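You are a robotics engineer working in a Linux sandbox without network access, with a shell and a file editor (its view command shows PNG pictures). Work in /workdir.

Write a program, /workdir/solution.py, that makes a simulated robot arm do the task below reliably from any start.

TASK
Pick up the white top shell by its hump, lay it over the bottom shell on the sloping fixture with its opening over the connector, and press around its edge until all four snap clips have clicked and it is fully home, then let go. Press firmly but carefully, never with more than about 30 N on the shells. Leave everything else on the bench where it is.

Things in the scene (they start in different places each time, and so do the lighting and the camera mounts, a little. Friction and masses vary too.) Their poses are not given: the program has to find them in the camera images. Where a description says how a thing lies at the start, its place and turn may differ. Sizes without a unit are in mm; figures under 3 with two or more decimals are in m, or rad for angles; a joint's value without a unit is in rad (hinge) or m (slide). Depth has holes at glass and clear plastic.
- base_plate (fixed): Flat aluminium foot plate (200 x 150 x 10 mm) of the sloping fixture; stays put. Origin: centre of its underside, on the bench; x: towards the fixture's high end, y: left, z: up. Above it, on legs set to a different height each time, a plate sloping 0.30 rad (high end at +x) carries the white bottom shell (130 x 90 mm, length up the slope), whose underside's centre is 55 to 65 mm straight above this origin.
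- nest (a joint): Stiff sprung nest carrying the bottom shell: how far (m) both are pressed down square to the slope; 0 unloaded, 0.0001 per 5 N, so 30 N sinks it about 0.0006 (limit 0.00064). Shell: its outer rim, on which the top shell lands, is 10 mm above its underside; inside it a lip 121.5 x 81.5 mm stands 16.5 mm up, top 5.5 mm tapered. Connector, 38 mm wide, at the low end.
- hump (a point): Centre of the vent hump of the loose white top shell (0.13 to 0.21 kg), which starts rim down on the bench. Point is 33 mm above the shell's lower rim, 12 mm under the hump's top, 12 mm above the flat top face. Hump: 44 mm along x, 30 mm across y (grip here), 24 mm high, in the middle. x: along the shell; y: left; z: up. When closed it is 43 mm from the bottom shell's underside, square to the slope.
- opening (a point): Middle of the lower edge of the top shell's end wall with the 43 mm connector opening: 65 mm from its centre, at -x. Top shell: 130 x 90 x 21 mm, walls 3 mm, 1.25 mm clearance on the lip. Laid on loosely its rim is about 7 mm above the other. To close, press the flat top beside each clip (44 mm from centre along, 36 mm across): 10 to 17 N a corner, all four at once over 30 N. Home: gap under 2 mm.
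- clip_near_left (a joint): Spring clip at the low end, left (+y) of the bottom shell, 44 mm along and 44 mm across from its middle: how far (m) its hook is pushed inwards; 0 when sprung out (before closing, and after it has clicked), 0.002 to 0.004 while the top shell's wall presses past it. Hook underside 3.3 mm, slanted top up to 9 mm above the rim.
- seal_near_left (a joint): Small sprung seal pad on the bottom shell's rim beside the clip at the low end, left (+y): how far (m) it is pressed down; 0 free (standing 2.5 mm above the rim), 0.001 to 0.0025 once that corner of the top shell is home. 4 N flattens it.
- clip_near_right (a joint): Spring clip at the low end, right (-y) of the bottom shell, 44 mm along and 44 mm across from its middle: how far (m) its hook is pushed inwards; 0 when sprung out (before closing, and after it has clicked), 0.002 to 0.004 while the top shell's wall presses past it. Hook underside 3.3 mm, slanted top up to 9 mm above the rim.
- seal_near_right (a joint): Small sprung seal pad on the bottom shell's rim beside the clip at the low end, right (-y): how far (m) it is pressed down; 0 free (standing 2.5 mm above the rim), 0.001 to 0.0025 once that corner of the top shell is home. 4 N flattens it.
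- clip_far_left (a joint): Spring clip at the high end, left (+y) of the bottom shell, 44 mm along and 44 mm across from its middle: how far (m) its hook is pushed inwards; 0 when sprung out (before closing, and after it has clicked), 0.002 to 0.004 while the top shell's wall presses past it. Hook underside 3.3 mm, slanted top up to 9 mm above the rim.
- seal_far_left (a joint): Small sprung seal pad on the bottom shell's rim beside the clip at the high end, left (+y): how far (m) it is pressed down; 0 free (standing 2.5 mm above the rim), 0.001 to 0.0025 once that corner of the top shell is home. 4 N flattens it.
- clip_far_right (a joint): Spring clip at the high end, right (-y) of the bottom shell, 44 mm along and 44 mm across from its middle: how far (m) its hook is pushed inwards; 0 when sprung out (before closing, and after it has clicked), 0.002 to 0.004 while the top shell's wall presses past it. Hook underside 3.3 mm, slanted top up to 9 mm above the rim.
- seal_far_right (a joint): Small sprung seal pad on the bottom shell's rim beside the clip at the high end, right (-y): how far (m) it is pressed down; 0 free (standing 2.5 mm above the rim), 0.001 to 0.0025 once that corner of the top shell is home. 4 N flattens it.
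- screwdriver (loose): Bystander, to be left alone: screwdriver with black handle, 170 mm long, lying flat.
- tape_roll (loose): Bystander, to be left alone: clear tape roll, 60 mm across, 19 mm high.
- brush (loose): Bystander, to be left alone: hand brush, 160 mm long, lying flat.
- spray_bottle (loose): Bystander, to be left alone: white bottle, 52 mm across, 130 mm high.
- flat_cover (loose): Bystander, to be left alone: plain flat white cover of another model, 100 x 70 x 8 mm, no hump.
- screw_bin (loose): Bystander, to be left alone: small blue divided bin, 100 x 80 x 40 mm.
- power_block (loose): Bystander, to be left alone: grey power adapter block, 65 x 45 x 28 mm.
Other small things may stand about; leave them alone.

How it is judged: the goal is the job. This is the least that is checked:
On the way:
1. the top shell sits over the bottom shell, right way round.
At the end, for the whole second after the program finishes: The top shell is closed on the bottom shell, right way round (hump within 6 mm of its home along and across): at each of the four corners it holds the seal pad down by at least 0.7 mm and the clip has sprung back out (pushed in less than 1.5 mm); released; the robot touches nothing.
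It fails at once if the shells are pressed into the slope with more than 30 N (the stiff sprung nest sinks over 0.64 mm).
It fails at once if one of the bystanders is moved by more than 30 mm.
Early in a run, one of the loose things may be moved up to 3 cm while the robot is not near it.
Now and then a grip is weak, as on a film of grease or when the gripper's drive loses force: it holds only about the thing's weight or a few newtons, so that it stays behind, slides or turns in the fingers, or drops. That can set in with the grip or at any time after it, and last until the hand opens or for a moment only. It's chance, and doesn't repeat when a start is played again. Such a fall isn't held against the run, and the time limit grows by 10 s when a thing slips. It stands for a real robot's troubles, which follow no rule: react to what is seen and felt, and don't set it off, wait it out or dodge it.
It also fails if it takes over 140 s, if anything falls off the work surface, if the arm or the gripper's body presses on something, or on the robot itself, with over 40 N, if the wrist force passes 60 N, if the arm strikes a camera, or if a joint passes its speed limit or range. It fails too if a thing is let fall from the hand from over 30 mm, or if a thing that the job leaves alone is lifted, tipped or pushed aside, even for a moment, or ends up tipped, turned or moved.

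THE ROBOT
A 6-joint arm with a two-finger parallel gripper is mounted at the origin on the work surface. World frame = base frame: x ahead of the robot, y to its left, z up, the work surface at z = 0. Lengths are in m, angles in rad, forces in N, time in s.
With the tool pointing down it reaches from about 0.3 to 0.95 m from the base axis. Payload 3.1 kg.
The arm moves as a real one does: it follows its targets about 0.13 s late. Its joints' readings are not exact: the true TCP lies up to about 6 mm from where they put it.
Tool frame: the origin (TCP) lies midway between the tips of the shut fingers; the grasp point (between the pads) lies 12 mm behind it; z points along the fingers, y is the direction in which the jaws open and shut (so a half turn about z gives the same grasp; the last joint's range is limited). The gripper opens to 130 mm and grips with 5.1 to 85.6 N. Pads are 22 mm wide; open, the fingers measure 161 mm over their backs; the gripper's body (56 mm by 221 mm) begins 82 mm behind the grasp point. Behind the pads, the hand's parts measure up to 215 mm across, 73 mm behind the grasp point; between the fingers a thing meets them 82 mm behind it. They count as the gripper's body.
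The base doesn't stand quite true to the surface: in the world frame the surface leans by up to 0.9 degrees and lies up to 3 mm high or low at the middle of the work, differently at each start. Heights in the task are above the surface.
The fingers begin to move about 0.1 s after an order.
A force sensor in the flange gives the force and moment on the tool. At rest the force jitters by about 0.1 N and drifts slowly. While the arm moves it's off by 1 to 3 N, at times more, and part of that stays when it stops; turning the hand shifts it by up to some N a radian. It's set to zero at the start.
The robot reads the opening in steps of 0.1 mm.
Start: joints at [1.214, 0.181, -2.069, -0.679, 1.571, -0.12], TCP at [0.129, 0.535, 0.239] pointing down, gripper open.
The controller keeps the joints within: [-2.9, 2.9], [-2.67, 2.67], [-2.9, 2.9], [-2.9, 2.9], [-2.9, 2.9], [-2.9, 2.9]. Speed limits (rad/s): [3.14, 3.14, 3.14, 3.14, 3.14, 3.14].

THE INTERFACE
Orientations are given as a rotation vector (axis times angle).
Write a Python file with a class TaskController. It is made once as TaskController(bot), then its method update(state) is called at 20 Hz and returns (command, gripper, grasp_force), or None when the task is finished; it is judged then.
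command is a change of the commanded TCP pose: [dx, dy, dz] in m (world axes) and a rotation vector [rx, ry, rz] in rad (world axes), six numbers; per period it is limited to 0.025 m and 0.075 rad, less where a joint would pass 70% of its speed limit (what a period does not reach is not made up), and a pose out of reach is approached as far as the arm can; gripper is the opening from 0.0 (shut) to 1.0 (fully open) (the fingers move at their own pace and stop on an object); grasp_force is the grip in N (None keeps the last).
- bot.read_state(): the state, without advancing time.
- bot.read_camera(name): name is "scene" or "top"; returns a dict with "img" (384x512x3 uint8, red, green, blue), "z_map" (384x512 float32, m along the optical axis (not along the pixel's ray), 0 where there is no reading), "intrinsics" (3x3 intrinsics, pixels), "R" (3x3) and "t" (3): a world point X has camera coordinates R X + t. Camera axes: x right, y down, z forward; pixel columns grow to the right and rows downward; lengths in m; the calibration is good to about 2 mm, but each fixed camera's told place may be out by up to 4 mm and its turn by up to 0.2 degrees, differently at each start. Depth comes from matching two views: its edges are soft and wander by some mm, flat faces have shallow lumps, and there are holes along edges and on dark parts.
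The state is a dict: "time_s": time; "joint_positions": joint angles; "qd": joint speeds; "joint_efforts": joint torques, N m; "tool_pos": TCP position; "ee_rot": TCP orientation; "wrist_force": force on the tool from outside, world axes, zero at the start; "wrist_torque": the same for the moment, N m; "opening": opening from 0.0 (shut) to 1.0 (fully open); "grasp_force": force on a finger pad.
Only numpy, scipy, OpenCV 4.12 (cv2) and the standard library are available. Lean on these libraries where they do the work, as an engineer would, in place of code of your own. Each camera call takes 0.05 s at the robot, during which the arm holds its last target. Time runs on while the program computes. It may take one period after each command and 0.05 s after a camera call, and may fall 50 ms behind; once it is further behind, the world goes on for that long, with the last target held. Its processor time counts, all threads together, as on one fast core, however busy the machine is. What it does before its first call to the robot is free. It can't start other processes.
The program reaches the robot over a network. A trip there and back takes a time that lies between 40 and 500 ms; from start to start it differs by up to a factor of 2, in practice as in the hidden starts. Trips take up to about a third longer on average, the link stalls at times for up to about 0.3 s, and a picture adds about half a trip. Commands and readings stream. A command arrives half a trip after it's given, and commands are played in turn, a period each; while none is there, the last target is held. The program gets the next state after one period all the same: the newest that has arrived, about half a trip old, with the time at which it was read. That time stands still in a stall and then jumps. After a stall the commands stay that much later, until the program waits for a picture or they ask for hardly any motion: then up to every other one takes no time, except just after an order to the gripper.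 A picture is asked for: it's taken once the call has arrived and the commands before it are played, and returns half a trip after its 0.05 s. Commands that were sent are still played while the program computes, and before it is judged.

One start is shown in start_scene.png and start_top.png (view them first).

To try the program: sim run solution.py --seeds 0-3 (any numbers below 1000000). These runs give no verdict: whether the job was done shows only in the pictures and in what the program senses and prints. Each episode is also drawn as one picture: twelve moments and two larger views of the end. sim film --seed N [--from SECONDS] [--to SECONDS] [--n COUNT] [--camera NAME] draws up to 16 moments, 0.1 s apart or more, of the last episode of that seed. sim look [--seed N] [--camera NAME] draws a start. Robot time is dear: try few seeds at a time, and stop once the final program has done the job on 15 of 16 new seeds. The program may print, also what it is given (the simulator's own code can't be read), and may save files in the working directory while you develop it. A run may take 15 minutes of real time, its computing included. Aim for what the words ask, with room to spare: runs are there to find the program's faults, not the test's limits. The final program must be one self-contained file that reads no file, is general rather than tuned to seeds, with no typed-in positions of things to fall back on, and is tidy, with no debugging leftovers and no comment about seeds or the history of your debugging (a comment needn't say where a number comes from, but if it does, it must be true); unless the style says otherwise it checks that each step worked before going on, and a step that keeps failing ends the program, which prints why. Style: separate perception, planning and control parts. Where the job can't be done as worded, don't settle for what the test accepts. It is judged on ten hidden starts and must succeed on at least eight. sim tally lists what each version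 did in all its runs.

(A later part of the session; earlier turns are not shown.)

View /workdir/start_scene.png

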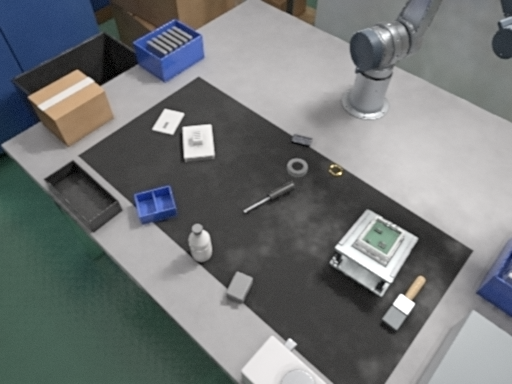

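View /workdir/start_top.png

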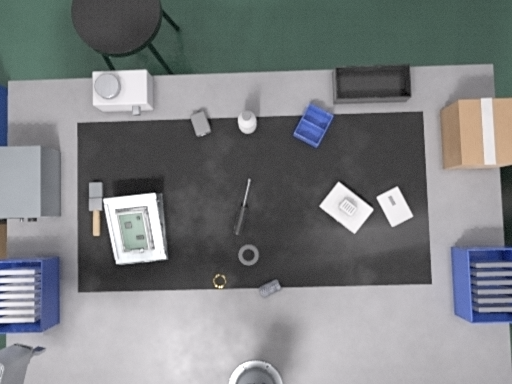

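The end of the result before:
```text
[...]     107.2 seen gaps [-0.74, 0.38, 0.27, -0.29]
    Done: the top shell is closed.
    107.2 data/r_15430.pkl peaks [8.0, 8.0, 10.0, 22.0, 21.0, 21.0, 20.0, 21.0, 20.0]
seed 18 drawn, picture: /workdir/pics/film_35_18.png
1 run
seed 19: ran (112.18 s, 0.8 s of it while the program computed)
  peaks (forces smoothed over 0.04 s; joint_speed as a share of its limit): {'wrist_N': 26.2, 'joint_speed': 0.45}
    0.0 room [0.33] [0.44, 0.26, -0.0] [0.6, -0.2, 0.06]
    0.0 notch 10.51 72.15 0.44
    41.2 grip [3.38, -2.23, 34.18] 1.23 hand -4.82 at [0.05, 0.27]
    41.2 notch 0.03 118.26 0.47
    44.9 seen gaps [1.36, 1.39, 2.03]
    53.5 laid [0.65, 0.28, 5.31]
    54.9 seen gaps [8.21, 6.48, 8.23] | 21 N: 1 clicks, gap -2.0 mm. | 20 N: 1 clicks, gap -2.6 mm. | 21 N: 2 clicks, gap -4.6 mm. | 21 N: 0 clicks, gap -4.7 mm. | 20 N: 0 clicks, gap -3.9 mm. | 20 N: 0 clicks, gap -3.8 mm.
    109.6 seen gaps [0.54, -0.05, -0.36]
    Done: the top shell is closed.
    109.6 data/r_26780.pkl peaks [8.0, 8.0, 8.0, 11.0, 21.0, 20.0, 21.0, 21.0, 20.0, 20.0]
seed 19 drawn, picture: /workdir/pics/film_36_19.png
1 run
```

```bash
cd /workdir; f(){ grep -v 'printed' | sed -z 's/\n    Pressed at ([^)]*) with/ |/g'; }; sim run dev_askew.py --seeds 16 | f; sed -n '/^def face_points/,$p' solution.py
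```

```text
seed 16: ran (111.72 s, 1.12 s of it while the program computed)
  peaks (forces smoothed over 0.04 s; joint_speed as a share of its limit): {'wrist_N': 25.87, 'joint_speed': 0.33}
    0.0 room [0.28] [0.44, 0.31, 0.0] [0.46, -0.14, 0.06]
    0.0 notch 0.77 54.5 0.48
    14.6 grip [1.62, 0.33, 31.66] 1.23 hand -5.07 at [0.03, 0.27]
    14.6 notch -0.47 95.65 0.65
    18.4 seen gaps [2.81, 1.9]
    Attempt failed: the top shell slipped out of the fingers.
    26.5 search 27.0 6.0 46.0 [-2.87, 0.02, 1.37] [16.71, -26.1, -77.39]
    26.5 room [0.06] [0.46, -0.13, 0.08] [0.46, -0.14, 0.06]
    26.5 notch 3.55 22.66 0.65
    42.0 grip [-1.64, 2.11, 32.26] -0.34 hand -4.73 at [0.0, 0.29]
    42.0 notch 0.11 99.86 0.67
    45.9 seen gaps [2.64, 1.68]
    55.0 laid [0.23, 0.14, 4.15]
    56.4 seen gaps [8.09, 7.13] | 21 N: 1 clicks, gap 1.3 mm. | 21 N: 1 clicks, gap 0.8 mm. | 21 N: 2 clicks, gap -1.4 mm. | 20 N: 0 clicks, gap -1.5 mm. | 22 N: 0 clicks, gap -0.5 mm. | 20 N: 0 clicks, gap -0.7 mm.
    109.0 seen gaps [-0.02, -0.22, 0.03, 0.52]
    Done: the top shell is closed.
    109.0 data/r_7592.pkl peaks [8.0, 6.0, 11.0, 21.0, 21.0, 21.0, 20.0, 22.0, 21.0]
seed 16 drawn, picture: /workdir/pics/film_37_16.png
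1 run
def face_points(views, pose, band):
    """Seen points of the top shell's flat top, clear of hump and fingers, in the shell's frame."""
    local = np.vstack([points_near(view, pose, 0.085) for view in views])
    x, y, z = abs(local - (0, 0, SHELL_HEIGHT)).T
    return local[(x > 0.030) & (x < 0.056) & (y < 0.036) & (z < band)]


def search_shell(views, guess, distance, angle):
    """Rough pose of the top shell near a guess, from depth. It may be partly hidden."""
    face = guess @ shift(z=SHELL_HEIGHT)
    local = np.vstack([points_near(view, face, 0.075, brighter_than=95) for view in views])
    x, y, z = abs(local.T)
    on_face = (x < 0.06) & (y < 0.04) & (z < 0.03) & ((x > 0.028) | (y > 0.03))
    if on_face.sum() < 80:
        raise StepFailed("the top shell is not where it should be")

    def ring(margin):
        half = (SHELL_HALF + margin) * (1, 1, 0)
        return np.vstack([box_edge(half, axis, side)[::2, :3] for axis in (0, 1) for side in (-1, 1)])

    def hits(points):
        return sum((abs(view.beyond(points)) < 0.008).sum(-1) for view in views)

    inner, outer = ring(-0.004), ring(0.004)
    face = face @ fit_plane(local[on_face], (0.02, 0.012, 0.008, 0.006, 0.005, 0.005))
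    steps = np.arange(-distance, distance + 1e-6, 0.003)
    offsets = grid(steps, steps, [0.0])[:, None]
    best, best_score = None, -np.inf
    for yaw in np.arange(-angle, angle + 1e-6, 0.06):
        inside, outside = (hits(apply(face, offsets + apply(turn(z=yaw), p))) for p in (inner, outer))
        score = inside - outside
        if score.max() > best_score:
            best, best_score = face @ shift(*offsets[score.argmax(), 0]) @ turn(z=yaw), score.max()
    well_inside, well_outside = apply(best, ring(-0.009)), apply(best, ring(0.010))
    visible = sum((view.beyond(well_inside) > -0.02).sum() for view in views)
    if hits(well_inside) - hits(well_outside) < max(18, 0.55 * visible):
        raise StepFailed("the top shell is not where it should be")
    return best @ shift(z=-SHELL_HEIGHT)


def fit_shell(views, pose, expected, yaw_spread):
    """Exact pose of the top shell, from its outline and the depth of its flat top.
    It keeps the lean of the `expected` pose unless depth clearly shows another."""
    def moved(start, change):
        return start @ shift(*change[:3]) @ turn(z=change[3])

    face = face_points(views, pose, 0.009)
    if len(face) < 100:
        raise StepFailed("too little of the top shell is to be seen")
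    normal = (pose @ fit_plane(face, (0.009, 0.007)))[:3, 2]
    if np.linalg.norm(np.cross(normal, expected[:3, 2])) < LEAN_NOISE:
        normal = expected[:3, 2]
    pose = pose @ turn(*np.cross((0, 0, 1), normal @ pose[:3, :3]))
    body = shift(z=SHELL_HALF[2])
    for reach in (2.5, 1.5, 1.0):
        matches = [EdgeMatches(v, v.grey, pose, body, silhouette(v, pose @ body, SHELL_HALF), reach, 15)
                   for v in views]
        pose = refine(pose, matches, apply(pose, face_points(views, pose, 0.009)), SHELL_HEIGHT,
                      moved, np.array([0.005, 0.005, 0.005, yaw_spread]))
    return pose


def locate_shell(views, guess, distance, angle):
    """Pose of the top shell, known to be within a distance and an angle of a guess."""
    return fit_shell(views, search_shell(views, guess, distance, angle), guess, min(angle, 0.05))


def find_shell(view):
    """Pose of the top shell wherever it lies, up to a half turn: tries every white hump."""
    height = ndimage.median_filter(np.nan_to_num(view.points[..., 2]).astype(np.float32), 3)
    relief = cv2.morphologyEx(height, cv2.MORPH_TOPHAT, cv2.getStructuringElement(cv2.MORPH_ELLIPSE, (21, 21)))
    is_white = view.img.min(-1) > np.maximum(95, 0.75 * view.img.max(-1))
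    humps = blobs(is_white & (relief > 0.012) & (relief < 0.035) & (height > 0.032) & (height < 0.17), 70)
    for hump in sorted(humps, key=lambda blob: abs(blob.sum() - 160)):
        points = view.points[hump & ~np.isnan(view.depth)]
        centre, size, angle = cv2.minAreaRect(points[:, :2].astype(np.float32))
        if abs(max(size) - 0.044) > 0.016 or abs(min(size) - HUMP_WIDTH) > 0.014:
            continue
        guess = (shift(*centre, np.median(points[:, 2]) - HUMP_HEIGHT - SHELL_HEIGHT)
                 @ turn(z=np.radians(angle + (90 if size[0] < size[1] else 0))))
        try:
            return locate_shell([view], guess, 0.021, 0.78)
        except StepFailed:
            continue
    raise StepFailed("the top shell is nowhere to be seen hump up")


def opening_end(view, pose):
    """The end of the top shell (+1 or -1 along x) that has the opening, or 0 if the view
    cannot tell. Compares the middle of the end wall facing the camera with its sides."""
    eye = apply(inverse(pose), view.eye)
    end = np.sign(eye[0])
    heights = np.arange(-0.010, 0.0181, 0.001)
    strips = [apply(pose, grid([end * SHELL_HALF[0]], np.linspace(a, b, 8), heights)).reshape(8, -1, 3)
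              for a, b in ((-0.013, 0.013), (0.027, 0.037), (-0.037, -0.027))]
    middle, left, right = (view.sample(view.grey, strip, order=1).mean(0) for strip in strips)
    sides = (left + right) / 2
    contrast = sides[abs(heights - 0.007) < 0.003].mean() - middle[heights < -0.005].mean()
    facing = (abs(eye[0]) - SHELL_HALF[0]) / np.linalg.norm(eye)
    hidden = (view.beyond(np.vstack(strips)) < -0.03).mean() > 0.05
    if hidden or facing < 0.25 or not contrast > 15:
        return 0
    missing_wall = 0.001 * (sides - middle)[heights < 0.014].sum() / contrast
    return end if missing_wall > 0.005 else -end if missing_wall < 0.003 else 0


def corner_heights(views, pose):
    """How far each corner in view stands above where a top shell at `pose` would have it."""
    local = face_points(views, pose, 0.03)
    corners = [local[(np.sign(local[:, :2]) == np.sign(point)).all(1), 2] for point in PRESS_POINTS]
    return np.array([np.median(z) - SHELL_HEIGHT for z in corners if len(z) > 40])


def hand_error(views, hand):
    """How far the hand's body is seen from where the arm reports it, along the hand's x."""
    errors = []
    for view in views:
        face = np.sign(apply(inverse(hand), view.eye)[0]) * HAND_HALF_THICKNESS
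        local = points_near(view, hand @ shift(x=face, z=-0.14), 0.1)
        errors.extend(local[(abs(local) < (0.018, 0.09, 0.025)).all(1), 0])
    return np.median(errors) if len(errors) > 50 else 0.0


class Cameras:
    """Both cameras, each levelled on the bench and shifted so that they agree on the fixture."""

    def __init__(self, bot):
        self.bot = bot
        frames = [bot.read_camera(name) for name in CAMERAS]
        self.benches = [find_bench(View(frame, np.eye(4))) for frame in frames]
        from_top, from_scene = find_fixture(list(map(View, frames, self.benches)))
        self.benches[1] = self.benches[1] @ shift(*(from_scene - from_top)[:3, 3])
        self.fixture = from_top
        halfway = apply(self.benches[1] - self.benches[0], from_top[:3, 3]) / 2
        self.bench = shift(*halfway) @ self.benches[0]

    def look(self):
        frames = [self.bot.read_camera(name) for name in CAMERAS]
        return list(map(View, frames, self.benches))


# ---------------------------------------------------------------- planning

HAND_DOWN = turn(x=np.pi)
HALF_TURN = turn(z=np.pi)
TIP_CLEARANCE = 0.003
GRIP = shift(z=SHELL_HEIGHT + TIP_CLEARANCE) @ HAND_DOWN
SHOULDER_OFFSET = 0.066
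WRIST_TO_TIPS = 0.25
WRIST_LIMIT = 2.8


def wrist_angle(hand):
    """Angle of the last joint when the hand is at a pose."""
    x, y, _ = apply(hand, (0, 0, -WRIST_TO_TIPS))
    base = np.arctan2(y, x) - np.arcsin(SHOULDER_OFFSET / np.hypot(x, y))
    shoulder_axis = np.array([-np.sin(base), np.cos(base), 0]) @ hand[:3, :3]
    return np.arctan2(-shoulder_axis[0], -shoulder_axis[1])


def reachable(hand):
    return abs(wrist_angle(hand)) < WRIST_LIMIT


def can_lay(fixture, grip):
    """Whether the last joint can lay and press a shell held with this grip."""
    return all(reachable(fixture @ shift(*point) @ grip) for point in PRESS_POINTS)


def choose_grip(shell, fixture):
    """Of the two grips on the hump, the reachable one that best suits the fixture."""
    grips = [grip for grip in (GRIP, HALF_TURN @ GRIP) if reachable(shell @ grip)]
    return min(grips, key=lambda grip: abs(wrist_angle(fixture @ grip)))


def arc(start, goal, shares):
    """Points on the way between two poses, swinging round the robot's base."""
    ends = np.array([(np.hypot(x, y), np.arctan2(y, x), z) for x, y, z in (start[:3, 3], goal[:3, 3])])
    radius, bearing, height = (ends[0] + np.outer(shares, ends[1] - ends[0])).T
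    return np.c_[radius * np.cos(bearing), radius * np.sin(bearing), height]


def path(start, goal, speed=0.45, spin=1.4):
    """A smooth motion, one pose per period, that turns the way the last joint can."""
    swing = np.arctan2(goal[1, 3], goal[0, 3]) - np.arctan2(start[1, 3], start[0, 3])
    rough = swing - (wrist_angle(goal) - wrist_angle(start))
    yaw = rough + wrap(yaw_of(goal) - yaw_of(start) - rough)
    lean = rotvec(inverse(turn(z=yaw) @ start) @ goal)
    distance, angle = np.linalg.norm((goal - start)[:3, 3]), np.hypot(yaw, np.linalg.norm(lean))
    duration = max(1.5 * distance / speed, 1.5 * angle / spin, 2.5 * np.sqrt(distance), np.sqrt(angle))
    phases = np.linspace(0, 1, int(duration / PERIOD) + 2)[1:]
    shares = phases ** 2 * (3 - 2 * phases)
    attitude = turn(*rotvec(start))
    return [shift(*point) @ turn(z=share * yaw) @ attitude @ turn(*(share * lean))
            for share, point in zip(shares, arc(start, goal, shares))]


def at_height(pose, height):
    return shift(z=height - pose[2, 3]) @ pose


class Workspace:
    """What stands on the bench, apart from the top shell."""

    def __init__(self, views, shell):
        self.views = views
        top = views[0]
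        height = ndimage.median_filter(np.nan_to_num(top.points[..., 2]), 3)
        on_shell = (abs(apply(inverse(shell), top.points)[..., :2]) < SHELL_HALF[:2] + 0.012).all(-1)
        beside_hole = ndimage.binary_dilation(ndimage.binary_opening(np.isnan(top.depth), np.ones((2, 2))))
        raised = ndimage.binary_opening(height > 0.0055, np.ones((3, 3)))
        taken = (raised | beside_hole) & ~on_shell & (top.points[..., 2] > -0.02) & (height < 0.2)
        self.things = np.c_[top.points[taken][:, :2], height[taken]]

    def room(self, spots, height):
        """Distance from each spot to the nearest thing that is taller than `height`."""
        return cKDTree(self.things[self.things[:, 2] > height, :2]).query(spots[:, :2])[0]

    def travel_height(self, start, goal):
        """Height of the fingertips at which hand and shell clear everything along a line."""
        away = cKDTree(arc(start, goal, np.linspace(0, 1, 40))[:, :2]).query(self.things[:, :2])[0]
        under_shell, under_hand = (self.things[away < r, 2].max(initial=0.0) for r in (0.115, 0.17))
        return max(under_shell + 0.065, under_hand - 0.04)

    def blocks(self, hand):
        """Whether something stands where the body of the hand would be."""
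        x, y, z = apply(inverse(hand), self.things).T
        return ((abs(x) < HAND_HALF_THICKNESS) & (abs(y) < HAND_HALF_WIDTH) & (z < -FINGER_LENGTH)).sum() > 3

    @staticmethod
    def spots_around(pose):
        steps = np.arange(-0.45, 0.451, 0.015)
        spots = grid(steps, steps, [0.0]) + pose[:3, 3]
        return spots[(abs(np.hypot(spots[:, 0], spots[:, 1]) - 0.59) < 0.16) & (spots[:, 0] > 0.3)]

    def viewing_pose(self, fixture, grip):
        """A pose for the held shell, lined up with the fixture and near it, over free bench
        and against a dark background in both cameras."""
        spots = self.spots_around(fixture)
        outline = grid(np.linspace(-0.07, 0.09, 11), np.linspace(-0.06, 0.06, 9), [0.01]) @ fixture[:3, :3].T
        behind = [np.nan_to_num(v.sample(v.grey, spots[:, None] + outline), nan=255) for v in self.views]
        glare = sum(np.clip((grey - 80) / 50, 0, 1).mean(1) for grey in behind)
        cramped = sum(weight * np.maximum(wanted - self.room(spots, height), 0)
                      for height, wanted, weight in ((-1, 0.09, 3), (0.025, 0.105, 20), (0.115, 0.15, 20)))
        cost = np.linalg.norm(spots - fixture[:3, 3], axis=1) + 0.6 * glare + cramped
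        poses = (shift(*(spot - fixture[:3, 3])) @ fixture for spot in spots[np.argsort(cost)])
        return next(pose for pose in poses if reachable(pose @ grip))

    def resting_pose(self, near):
        """A free place for the top shell, turned so that the wrist can take it either way round."""
        spots = self.spots_around(at_height(near, 0.0))
        cramped = sum(np.maximum(wanted - self.room(spots, height), 0)
                      for height, wanted in ((-1, 0.12), (0.07, 0.16)))
        spot = spots[np.argmin(np.linalg.norm(spots[:, :2] - near[:2, 3], axis=1) + 20 * cramped)]
        side = np.copysign(np.pi / 2, wrist_angle(near))
        return shift(*spot) @ turn(z=wrist_angle(shift(*spot) @ GRIP) - side)


# ----------------------------------------------------------------- control

GRIP_FORCE = 27.0
CONTACT_STIFFNESS = 11000.0
REACTION_PERIODS = 12
CLICK_DROP = 4.5


class Arm:
    """Motions as generators: each yields once per period, having updated the target."""

    def __init__(self, bot, bench):
        self.bot, self.bench = bot, bench
        self.opening = FULL_OPENING
        self.holding = False
        self.resync()

    def resync(self):
        """Take the pose of the arm, at rest and touching nothing, as its target."""
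        self.state = self.bot.read_state()
        self.target = self.sent = self.pose()

    def pose(self):
        return inverse(self.bench) @ shift(*self.state["tool_pos"]) @ turn(*self.state["ee_rot"])

    def force(self):
        """Force on the hand, in the hand's axes."""
        return self.state["wrist_force"] @ (self.bench @ self.target)[:3, :3]

    def gap(self):
        return self.state["opening"] * FULL_OPENING

    def command(self):
        old, new = self.bench @ self.sent, self.bench @ self.target
        self.sent = self.target
        change = np.r_[new[:3, 3] - old[:3, 3], rotvec(new @ inverse(old))]
        return change, self.opening / FULL_OPENING, GRIP_FORCE

    def tick(self):
        yield
        if self.holding and self.gap() < HUMP_WIDTH - 0.006:
            self.holding = False
            raise StepFailed("the top shell slipped out of the fingers")

    def wait(self, seconds):
        for _ in range(round(seconds / PERIOD)):
            yield from self.tick()

    def wait_for(self, condition, seconds):
        """Wait until a condition has held for three periods; returns whether it has."""
        streak = 0
        for _ in range(round(seconds / PERIOD)):
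            yield from self.tick()
            streak = streak + 1 if condition() else 0
            if streak == 3:
                return True
        return False

    def move(self, goal):
        for self.target in path(self.target, goal):
            yield from self.tick()

    def travel(self, goal, height):
        """Up to a height, across, and down to the goal."""
        start = at_height(self.target, max(height, self.target[2, 3]))
        for pose in (start, at_height(goal, max(height, goal[2, 3])), goal):
            yield from self.move(pose)

    def set_fingers(self, opening, expected):
        """Order an opening; returns whether the fingers stop at the expected one."""
        self.opening, self.holding = opening, False
        return (yield from self.wait_for(lambda: abs(self.gap() - expected) < 0.003, 2.0))

    def tare(self):
        """Wait for the arm to arrive; returns what the force sensor reads there."""
        yield from self.wait_for(lambda: np.linalg.norm((self.pose() - self.target)[:3, 3]) < 0.002, 1.3)
        readings = []
        for _ in range(6):
            yield from self.tick()
            readings.append(self.force())
        return np.mean(readings, 0)

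    def push(self, until, aim, distance, speed):
        """Advance along the fingers, giving way sideways, until the load stays above `until`.

        Steps not yet felt, because of lag, count as if they were already pressing on
        something stiff, which keeps the load below `aim`. Returns the pose reached,
        the load there, and the number of clicks (sudden drops of the load) on the way."""
        zero = yield from self.tare()
        start, last_time, clicks = self.target, None, 0
        pending = deque([np.zeros(3)], maxlen=REACTION_PERIODS)
        loads = deque([0.0], maxlen=4)
        for _ in range(round((distance / speed + 12) / PERIOD)):
            if self.state["time_s"] != last_time:
                last_time = self.state["time_s"]
                force = self.force() - zero
                load = -force[2]
                if load < max(loads) - CLICK_DROP:
                    clicks += 1
                    loads.extend([0.0] * loads.maxlen)
                loads.append(load)
                if min(loads) > until:
                    return self.pose(), load, clicks
                friction = 1.2 + 0.35 * max(load, 0)
                excess = np.r_[force[:2] - np.clip(force[:2], -friction, friction), aim - load]
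                step = 0.5 * (excess / CONTACT_STIFFNESS - np.sum(pending, 0))
                stride = speed * PERIOD
                pending.append(np.clip(step, (-stride, -stride, -stride * (load > aim)), stride))
                self.target = self.target @ shift(*pending[-1])
                moved = apply(inverse(start), self.target[:3, 3])
                if moved[2] > distance or np.linalg.norm(moved[:2]) > 0.008:
                    break
            yield from self.tick()
        raise StepFailed("the hand met no firm resistance")


# -------------------------------------------------------------------- task

ATTEMPTS = 4
OPEN_ROUND_HUMP = 0.058
HOVER = 0.055
YAW_PLAY_IN_GRIP = 0.002
PRESS_FORCES = (20.0, 20.0, 22.0, 23.0)
LATE = 118.0


class TaskController:
    def __init__(self, bot):
        self.bot = bot
        self.arm = self.cameras = self.fixture = self.workspace = self.park = None
        self.grip = None  # the hand's pose in the frame of the top shell
        self.steps = self.run()

    def update(self, state):
        if self.arm:
            self.arm.state = state
        try:
            next(self.steps)
        except StopIteration:
            return None
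        return self.arm.command()

    def run(self):
        try:
            tips, gap = yield from self.place_shell()
            yield from self.press_home(tips, gap)
            print("Done: the top shell is closed.")
        except StepFailed as problem:
            print(f"Giving up: {problem}.")

    def set_up(self):
        self.cameras = Cameras(self.bot)
        self.fixture = self.cameras.fixture
        self.arm = Arm(self.bot, self.cameras.bench)
        self.park = self.arm.target

    def place_shell(self):
        """Get the top shell onto the bottom shell, starting afresh after a mishap."""
        for _ in range(ATTEMPTS):
            try:
                if not self.arm:
                    self.set_up()
                return (yield from self.fetch_and_lay())
            except StepFailed as problem:
                print(f"Attempt failed: {problem}.")
            if self.arm:
                yield from self.recover()
        raise StepFailed(f"the top shell is not in place after {ATTEMPTS} attempts")

    def fetch_and_lay(self):
        shell = self.survey()
        for _ in range(3):
            yield from self.pick(shell)
            tips = yield from self.line_up()
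            if tips is not None:
                return tips, (yield from self.lay())
            shell = yield from self.put_down()
        raise StepFailed("no grip brought the top shell right way round")

    def recover(self):
        """Put the shell down if it is still held, and take the arm out of the cameras' way."""
        arm = self.arm
        try:
            if arm.target[2, 3] < 0.2:
                yield from arm.move(arm.target @ shift(z=-0.04))
            if arm.holding:
                yield from self.put_down()
        except StepFailed as problem:
            print(f"While backing off: {problem}.")
        yield from arm.set_fingers(OPEN_ROUND_HUMP, OPEN_ROUND_HUMP)
        yield from arm.travel(self.park, self.park[2, 3])

    def look(self):
        yield from self.arm.wait(0.45)
        views = self.cameras.look()
        self.arm.resync()
        return views

    def travel(self, goal):
        yield from self.arm.travel(goal, self.workspace.travel_height(self.arm.target, goal))

    def survey(self):
        """Find the top shell. If its opening cannot be made out, take it the handier way round."""
        top, scene = self.cameras.look()
        shell = find_shell(top)
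        self.workspace = Workspace([top, scene], shell)
        try:
            end = opening_end(scene, locate_shell([scene], shell, 0.009, 0.06))
        except StepFailed:
            end = 0
        if end > 0 or (end == 0 and abs(wrist_angle(shell @ GRIP)) > np.pi / 2):
            return shell @ HALF_TURN
        return shell

    def pick(self, shell):
        """Look again from close by, feel for the flat top, and grip the hump just above it."""
        arm = self.arm
        self.grip = choose_grip(shell, self.fixture)
        arm.opening = OPEN_ROUND_HUMP
        yield from self.travel(shell @ shift(z=HOVER) @ self.grip)
        shell = locate_shell((yield from self.look()), shell, 0.039, 0.36)
        if abs(wrist_angle(shell @ self.grip) - wrist_angle(arm.target)) > 1 or not reachable(shell @ self.grip):
            self.grip = choose_grip(shell, self.fixture)
        if self.workspace.blocks(shell @ self.grip):
            raise StepFailed("something tall stands too close to the top shell")
        yield from arm.move(shell @ shift(z=0.04) @ self.grip)
        yield from arm.move(shell @ shift(z=0.011) @ self.grip)
        touched, _, _ = yield from arm.push(until=2.5, aim=30, distance=0.032, speed=0.004)
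        overshoot = apply(inverse(touched), arm.target[:3, 3])[2]
        yield from arm.move(arm.target @ shift(z=-overshoot - TIP_CLEARANCE))
        yield from arm.wait(0.2)
        arm.holding = yield from arm.set_fingers(0.0, HUMP_WIDTH)
        if not arm.holding:
            yield from arm.set_fingers(OPEN_ROUND_HUMP, OPEN_ROUND_HUMP)
            raise StepFailed("the fingers did not close on the hump")
        self.grip = inverse(shell) @ arm.target
        yield from arm.move(arm.target @ shift(z=-0.025))

    def line_up(self):
        """Show the held shell to the cameras, to measure the grip and check which way round
        it is, and bring it over the fixture. Returns the hand pose, in the shell's frame,
        that puts the fingertips at its origin, or None if the shell has to be gripped anew."""
        for _ in range(4):
            if not can_lay(self.fixture, self.grip):
                return None
            expected = self.workspace.viewing_pose(self.fixture, self.grip)
            yield from self.travel(expected @ self.grip)
            views = yield from self.look()
            shell = locate_shell(views, expected, 0.03, YAW_PLAY_IN_GRIP)
            self.grip = inverse(shell) @ self.arm.target
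            end = opening_end(views[1], shell) or opening_end(views[0], shell)
            if end > 0:
                self.grip = HALF_TURN @ self.grip
            if -self.grip[2, 2] < np.cos(LEAN_NOISE):
                print("The top shell has turned in the fingers.")
                return None
            if end < 0:
                tips = shift(x=-self.grip[0, 3], z=-GRIP[2, 3]) @ self.grip
                tips = tips @ shift(x=-hand_error(views, self.arm.target))
                if (yield from self.bring_over_fixture()):
                    return tips
                print("The top shell has shifted in the fingers.")
        raise StepFailed("the top shell could not be lined up")

    def bring_over_fixture(self):
        """Returns whether the shell is still held as it was measured."""
        above = self.fixture @ shift(z=RIM_HEIGHT + LIP_HEIGHT + 0.025)
        yield from self.travel(above @ self.grip)
        yield from self.arm.wait(0.25)
        errors = corner_heights(self.cameras.look(), above)
        return len(errors) >= 2 and abs(errors).max() < 0.005

    def put_down(self):
        """Set the held shell on a free part of the bench; returns its pose there."""
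        arm = self.arm
        rest = self.workspace.resting_pose(arm.target)
        if self.grip[0, 0] < 0:
            rest = rest @ HALF_TURN
        yield from self.travel(rest @ shift(z=0.012) @ self.grip)
        touched, _, _ = yield from arm.push(until=4, aim=30, distance=0.035, speed=0.004)
        yield from self.let_go(touched)
        return rest

    def let_go(self, touched):
        arm = self.arm
        overshoot = apply(inverse(touched), arm.target[:3, 3])[2]
        yield from arm.move(arm.target @ shift(z=-overshoot))
        if not (yield from arm.set_fingers(OPEN_ROUND_HUMP, OPEN_ROUND_HUMP)):
            raise StepFailed("the fingers did not open")
        yield from arm.move(arm.target @ shift(z=-0.04))

    def lay(self):
        """Lower the shell over the lip until it rests on the clips, and let go.
        Returns the gap between the shells, as felt."""
        arm = self.arm
        home = self.fixture @ shift(z=RIM_HEIGHT)
        yield from arm.move(home @ shift(z=LIP_HEIGHT + 0.004) @ self.grip)
        touched, _, _ = yield from arm.push(until=8, aim=22, distance=0.026, speed=0.003)
        gap = (inverse(home) @ touched @ inverse(self.grip))[2, 3]
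        if gap > LOOSE_GAP + 0.004:
            raise StepFailed(f"the top shell caught {1000 * gap:.0f} mm above the rim")
        yield from self.let_go(touched)
        arm.opening = 0.0
        gaps = corner_heights(self.cameras.look(), home)
        if len(gaps) < 2 or gaps.max() > LOOSE_GAP + 0.006 or gaps.min() < -0.004:
            raise StepFailed("the top shell does not sit over the bottom shell")
        return gap

    def press_corner(self, point, tips, force, gap):
        """Press beside a clip, where a gap is expected; returns the gap left and the clicks felt."""
        arm = self.arm
        closed = self.fixture @ shift(*point, RIM_HEIGHT + SHELL_HEIGHT) @ tips
        over_hump = closed @ shift(z=-LOOSE_GAP - HUMP_HEIGHT - 0.006)
        yield from arm.move(over_hump)
        yield from arm.move(closed @ shift(z=-gap - 0.003))
        try:
            reached, load, clicks = yield from arm.push(force, force + 3, 0.03, speed=0.0025)
        except StepFailed:
            yield from arm.move(over_hump)
            raise
        yield from arm.move(over_hump)
        left = load / CONTACT_STIFFNESS - apply(inverse(closed), reached[:3, 3])[2]
        print(f"Pressed at {point} with {load:.0f} N: {clicks} clicks, gap {1000 * left:.1f} mm.")
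        return left, clicks

    def press_home(self, tips, laid_gap):
        """Press each corner in turn, then again those that were left proud of the lowest one.
        Late in the run, corners that have clicked are left to the cameras to confirm."""
        corners = range(len(PRESS_POINTS))
        gaps, clicks = np.zeros((2, len(corners)))
        expected = laid_gap + 0.002
        for i in corners:
            gaps[i], clicks[i] = yield from self.press_corner(PRESS_POINTS[i], tips, PRESS_FORCES[0], expected)
            expected = gaps[i] + 0.0045
        trusted = (clicks > 0) & (self.arm.state["time_s"] > LATE)

        def proud(margin):
            return [i for i in corners if gaps[i] > gaps.min() + margin and not trusted[i]]

        home = self.fixture @ shift(z=RIM_HEIGHT)
        doubtful = proud(HOME_GAP / 2)
        for force in PRESS_FORCES[1:]:
            for i in doubtful:
                gaps[i], _ = yield from self.press_corner(PRESS_POINTS[i], tips, force, gaps[i])
            doubtful = proud(HOME_GAP)
            if doubtful:
                continue
            yield from self.arm.move(home @ shift(x=-0.03, z=0.13) @ tips)
            seen = corner_heights(self.cameras.look(), home)
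            if len(seen) >= 2 and abs(np.median(seen)) < HOME_GAP + 0.001:
                return
            doubtful = corners
        raise StepFailed("the top shell does not go home")
```

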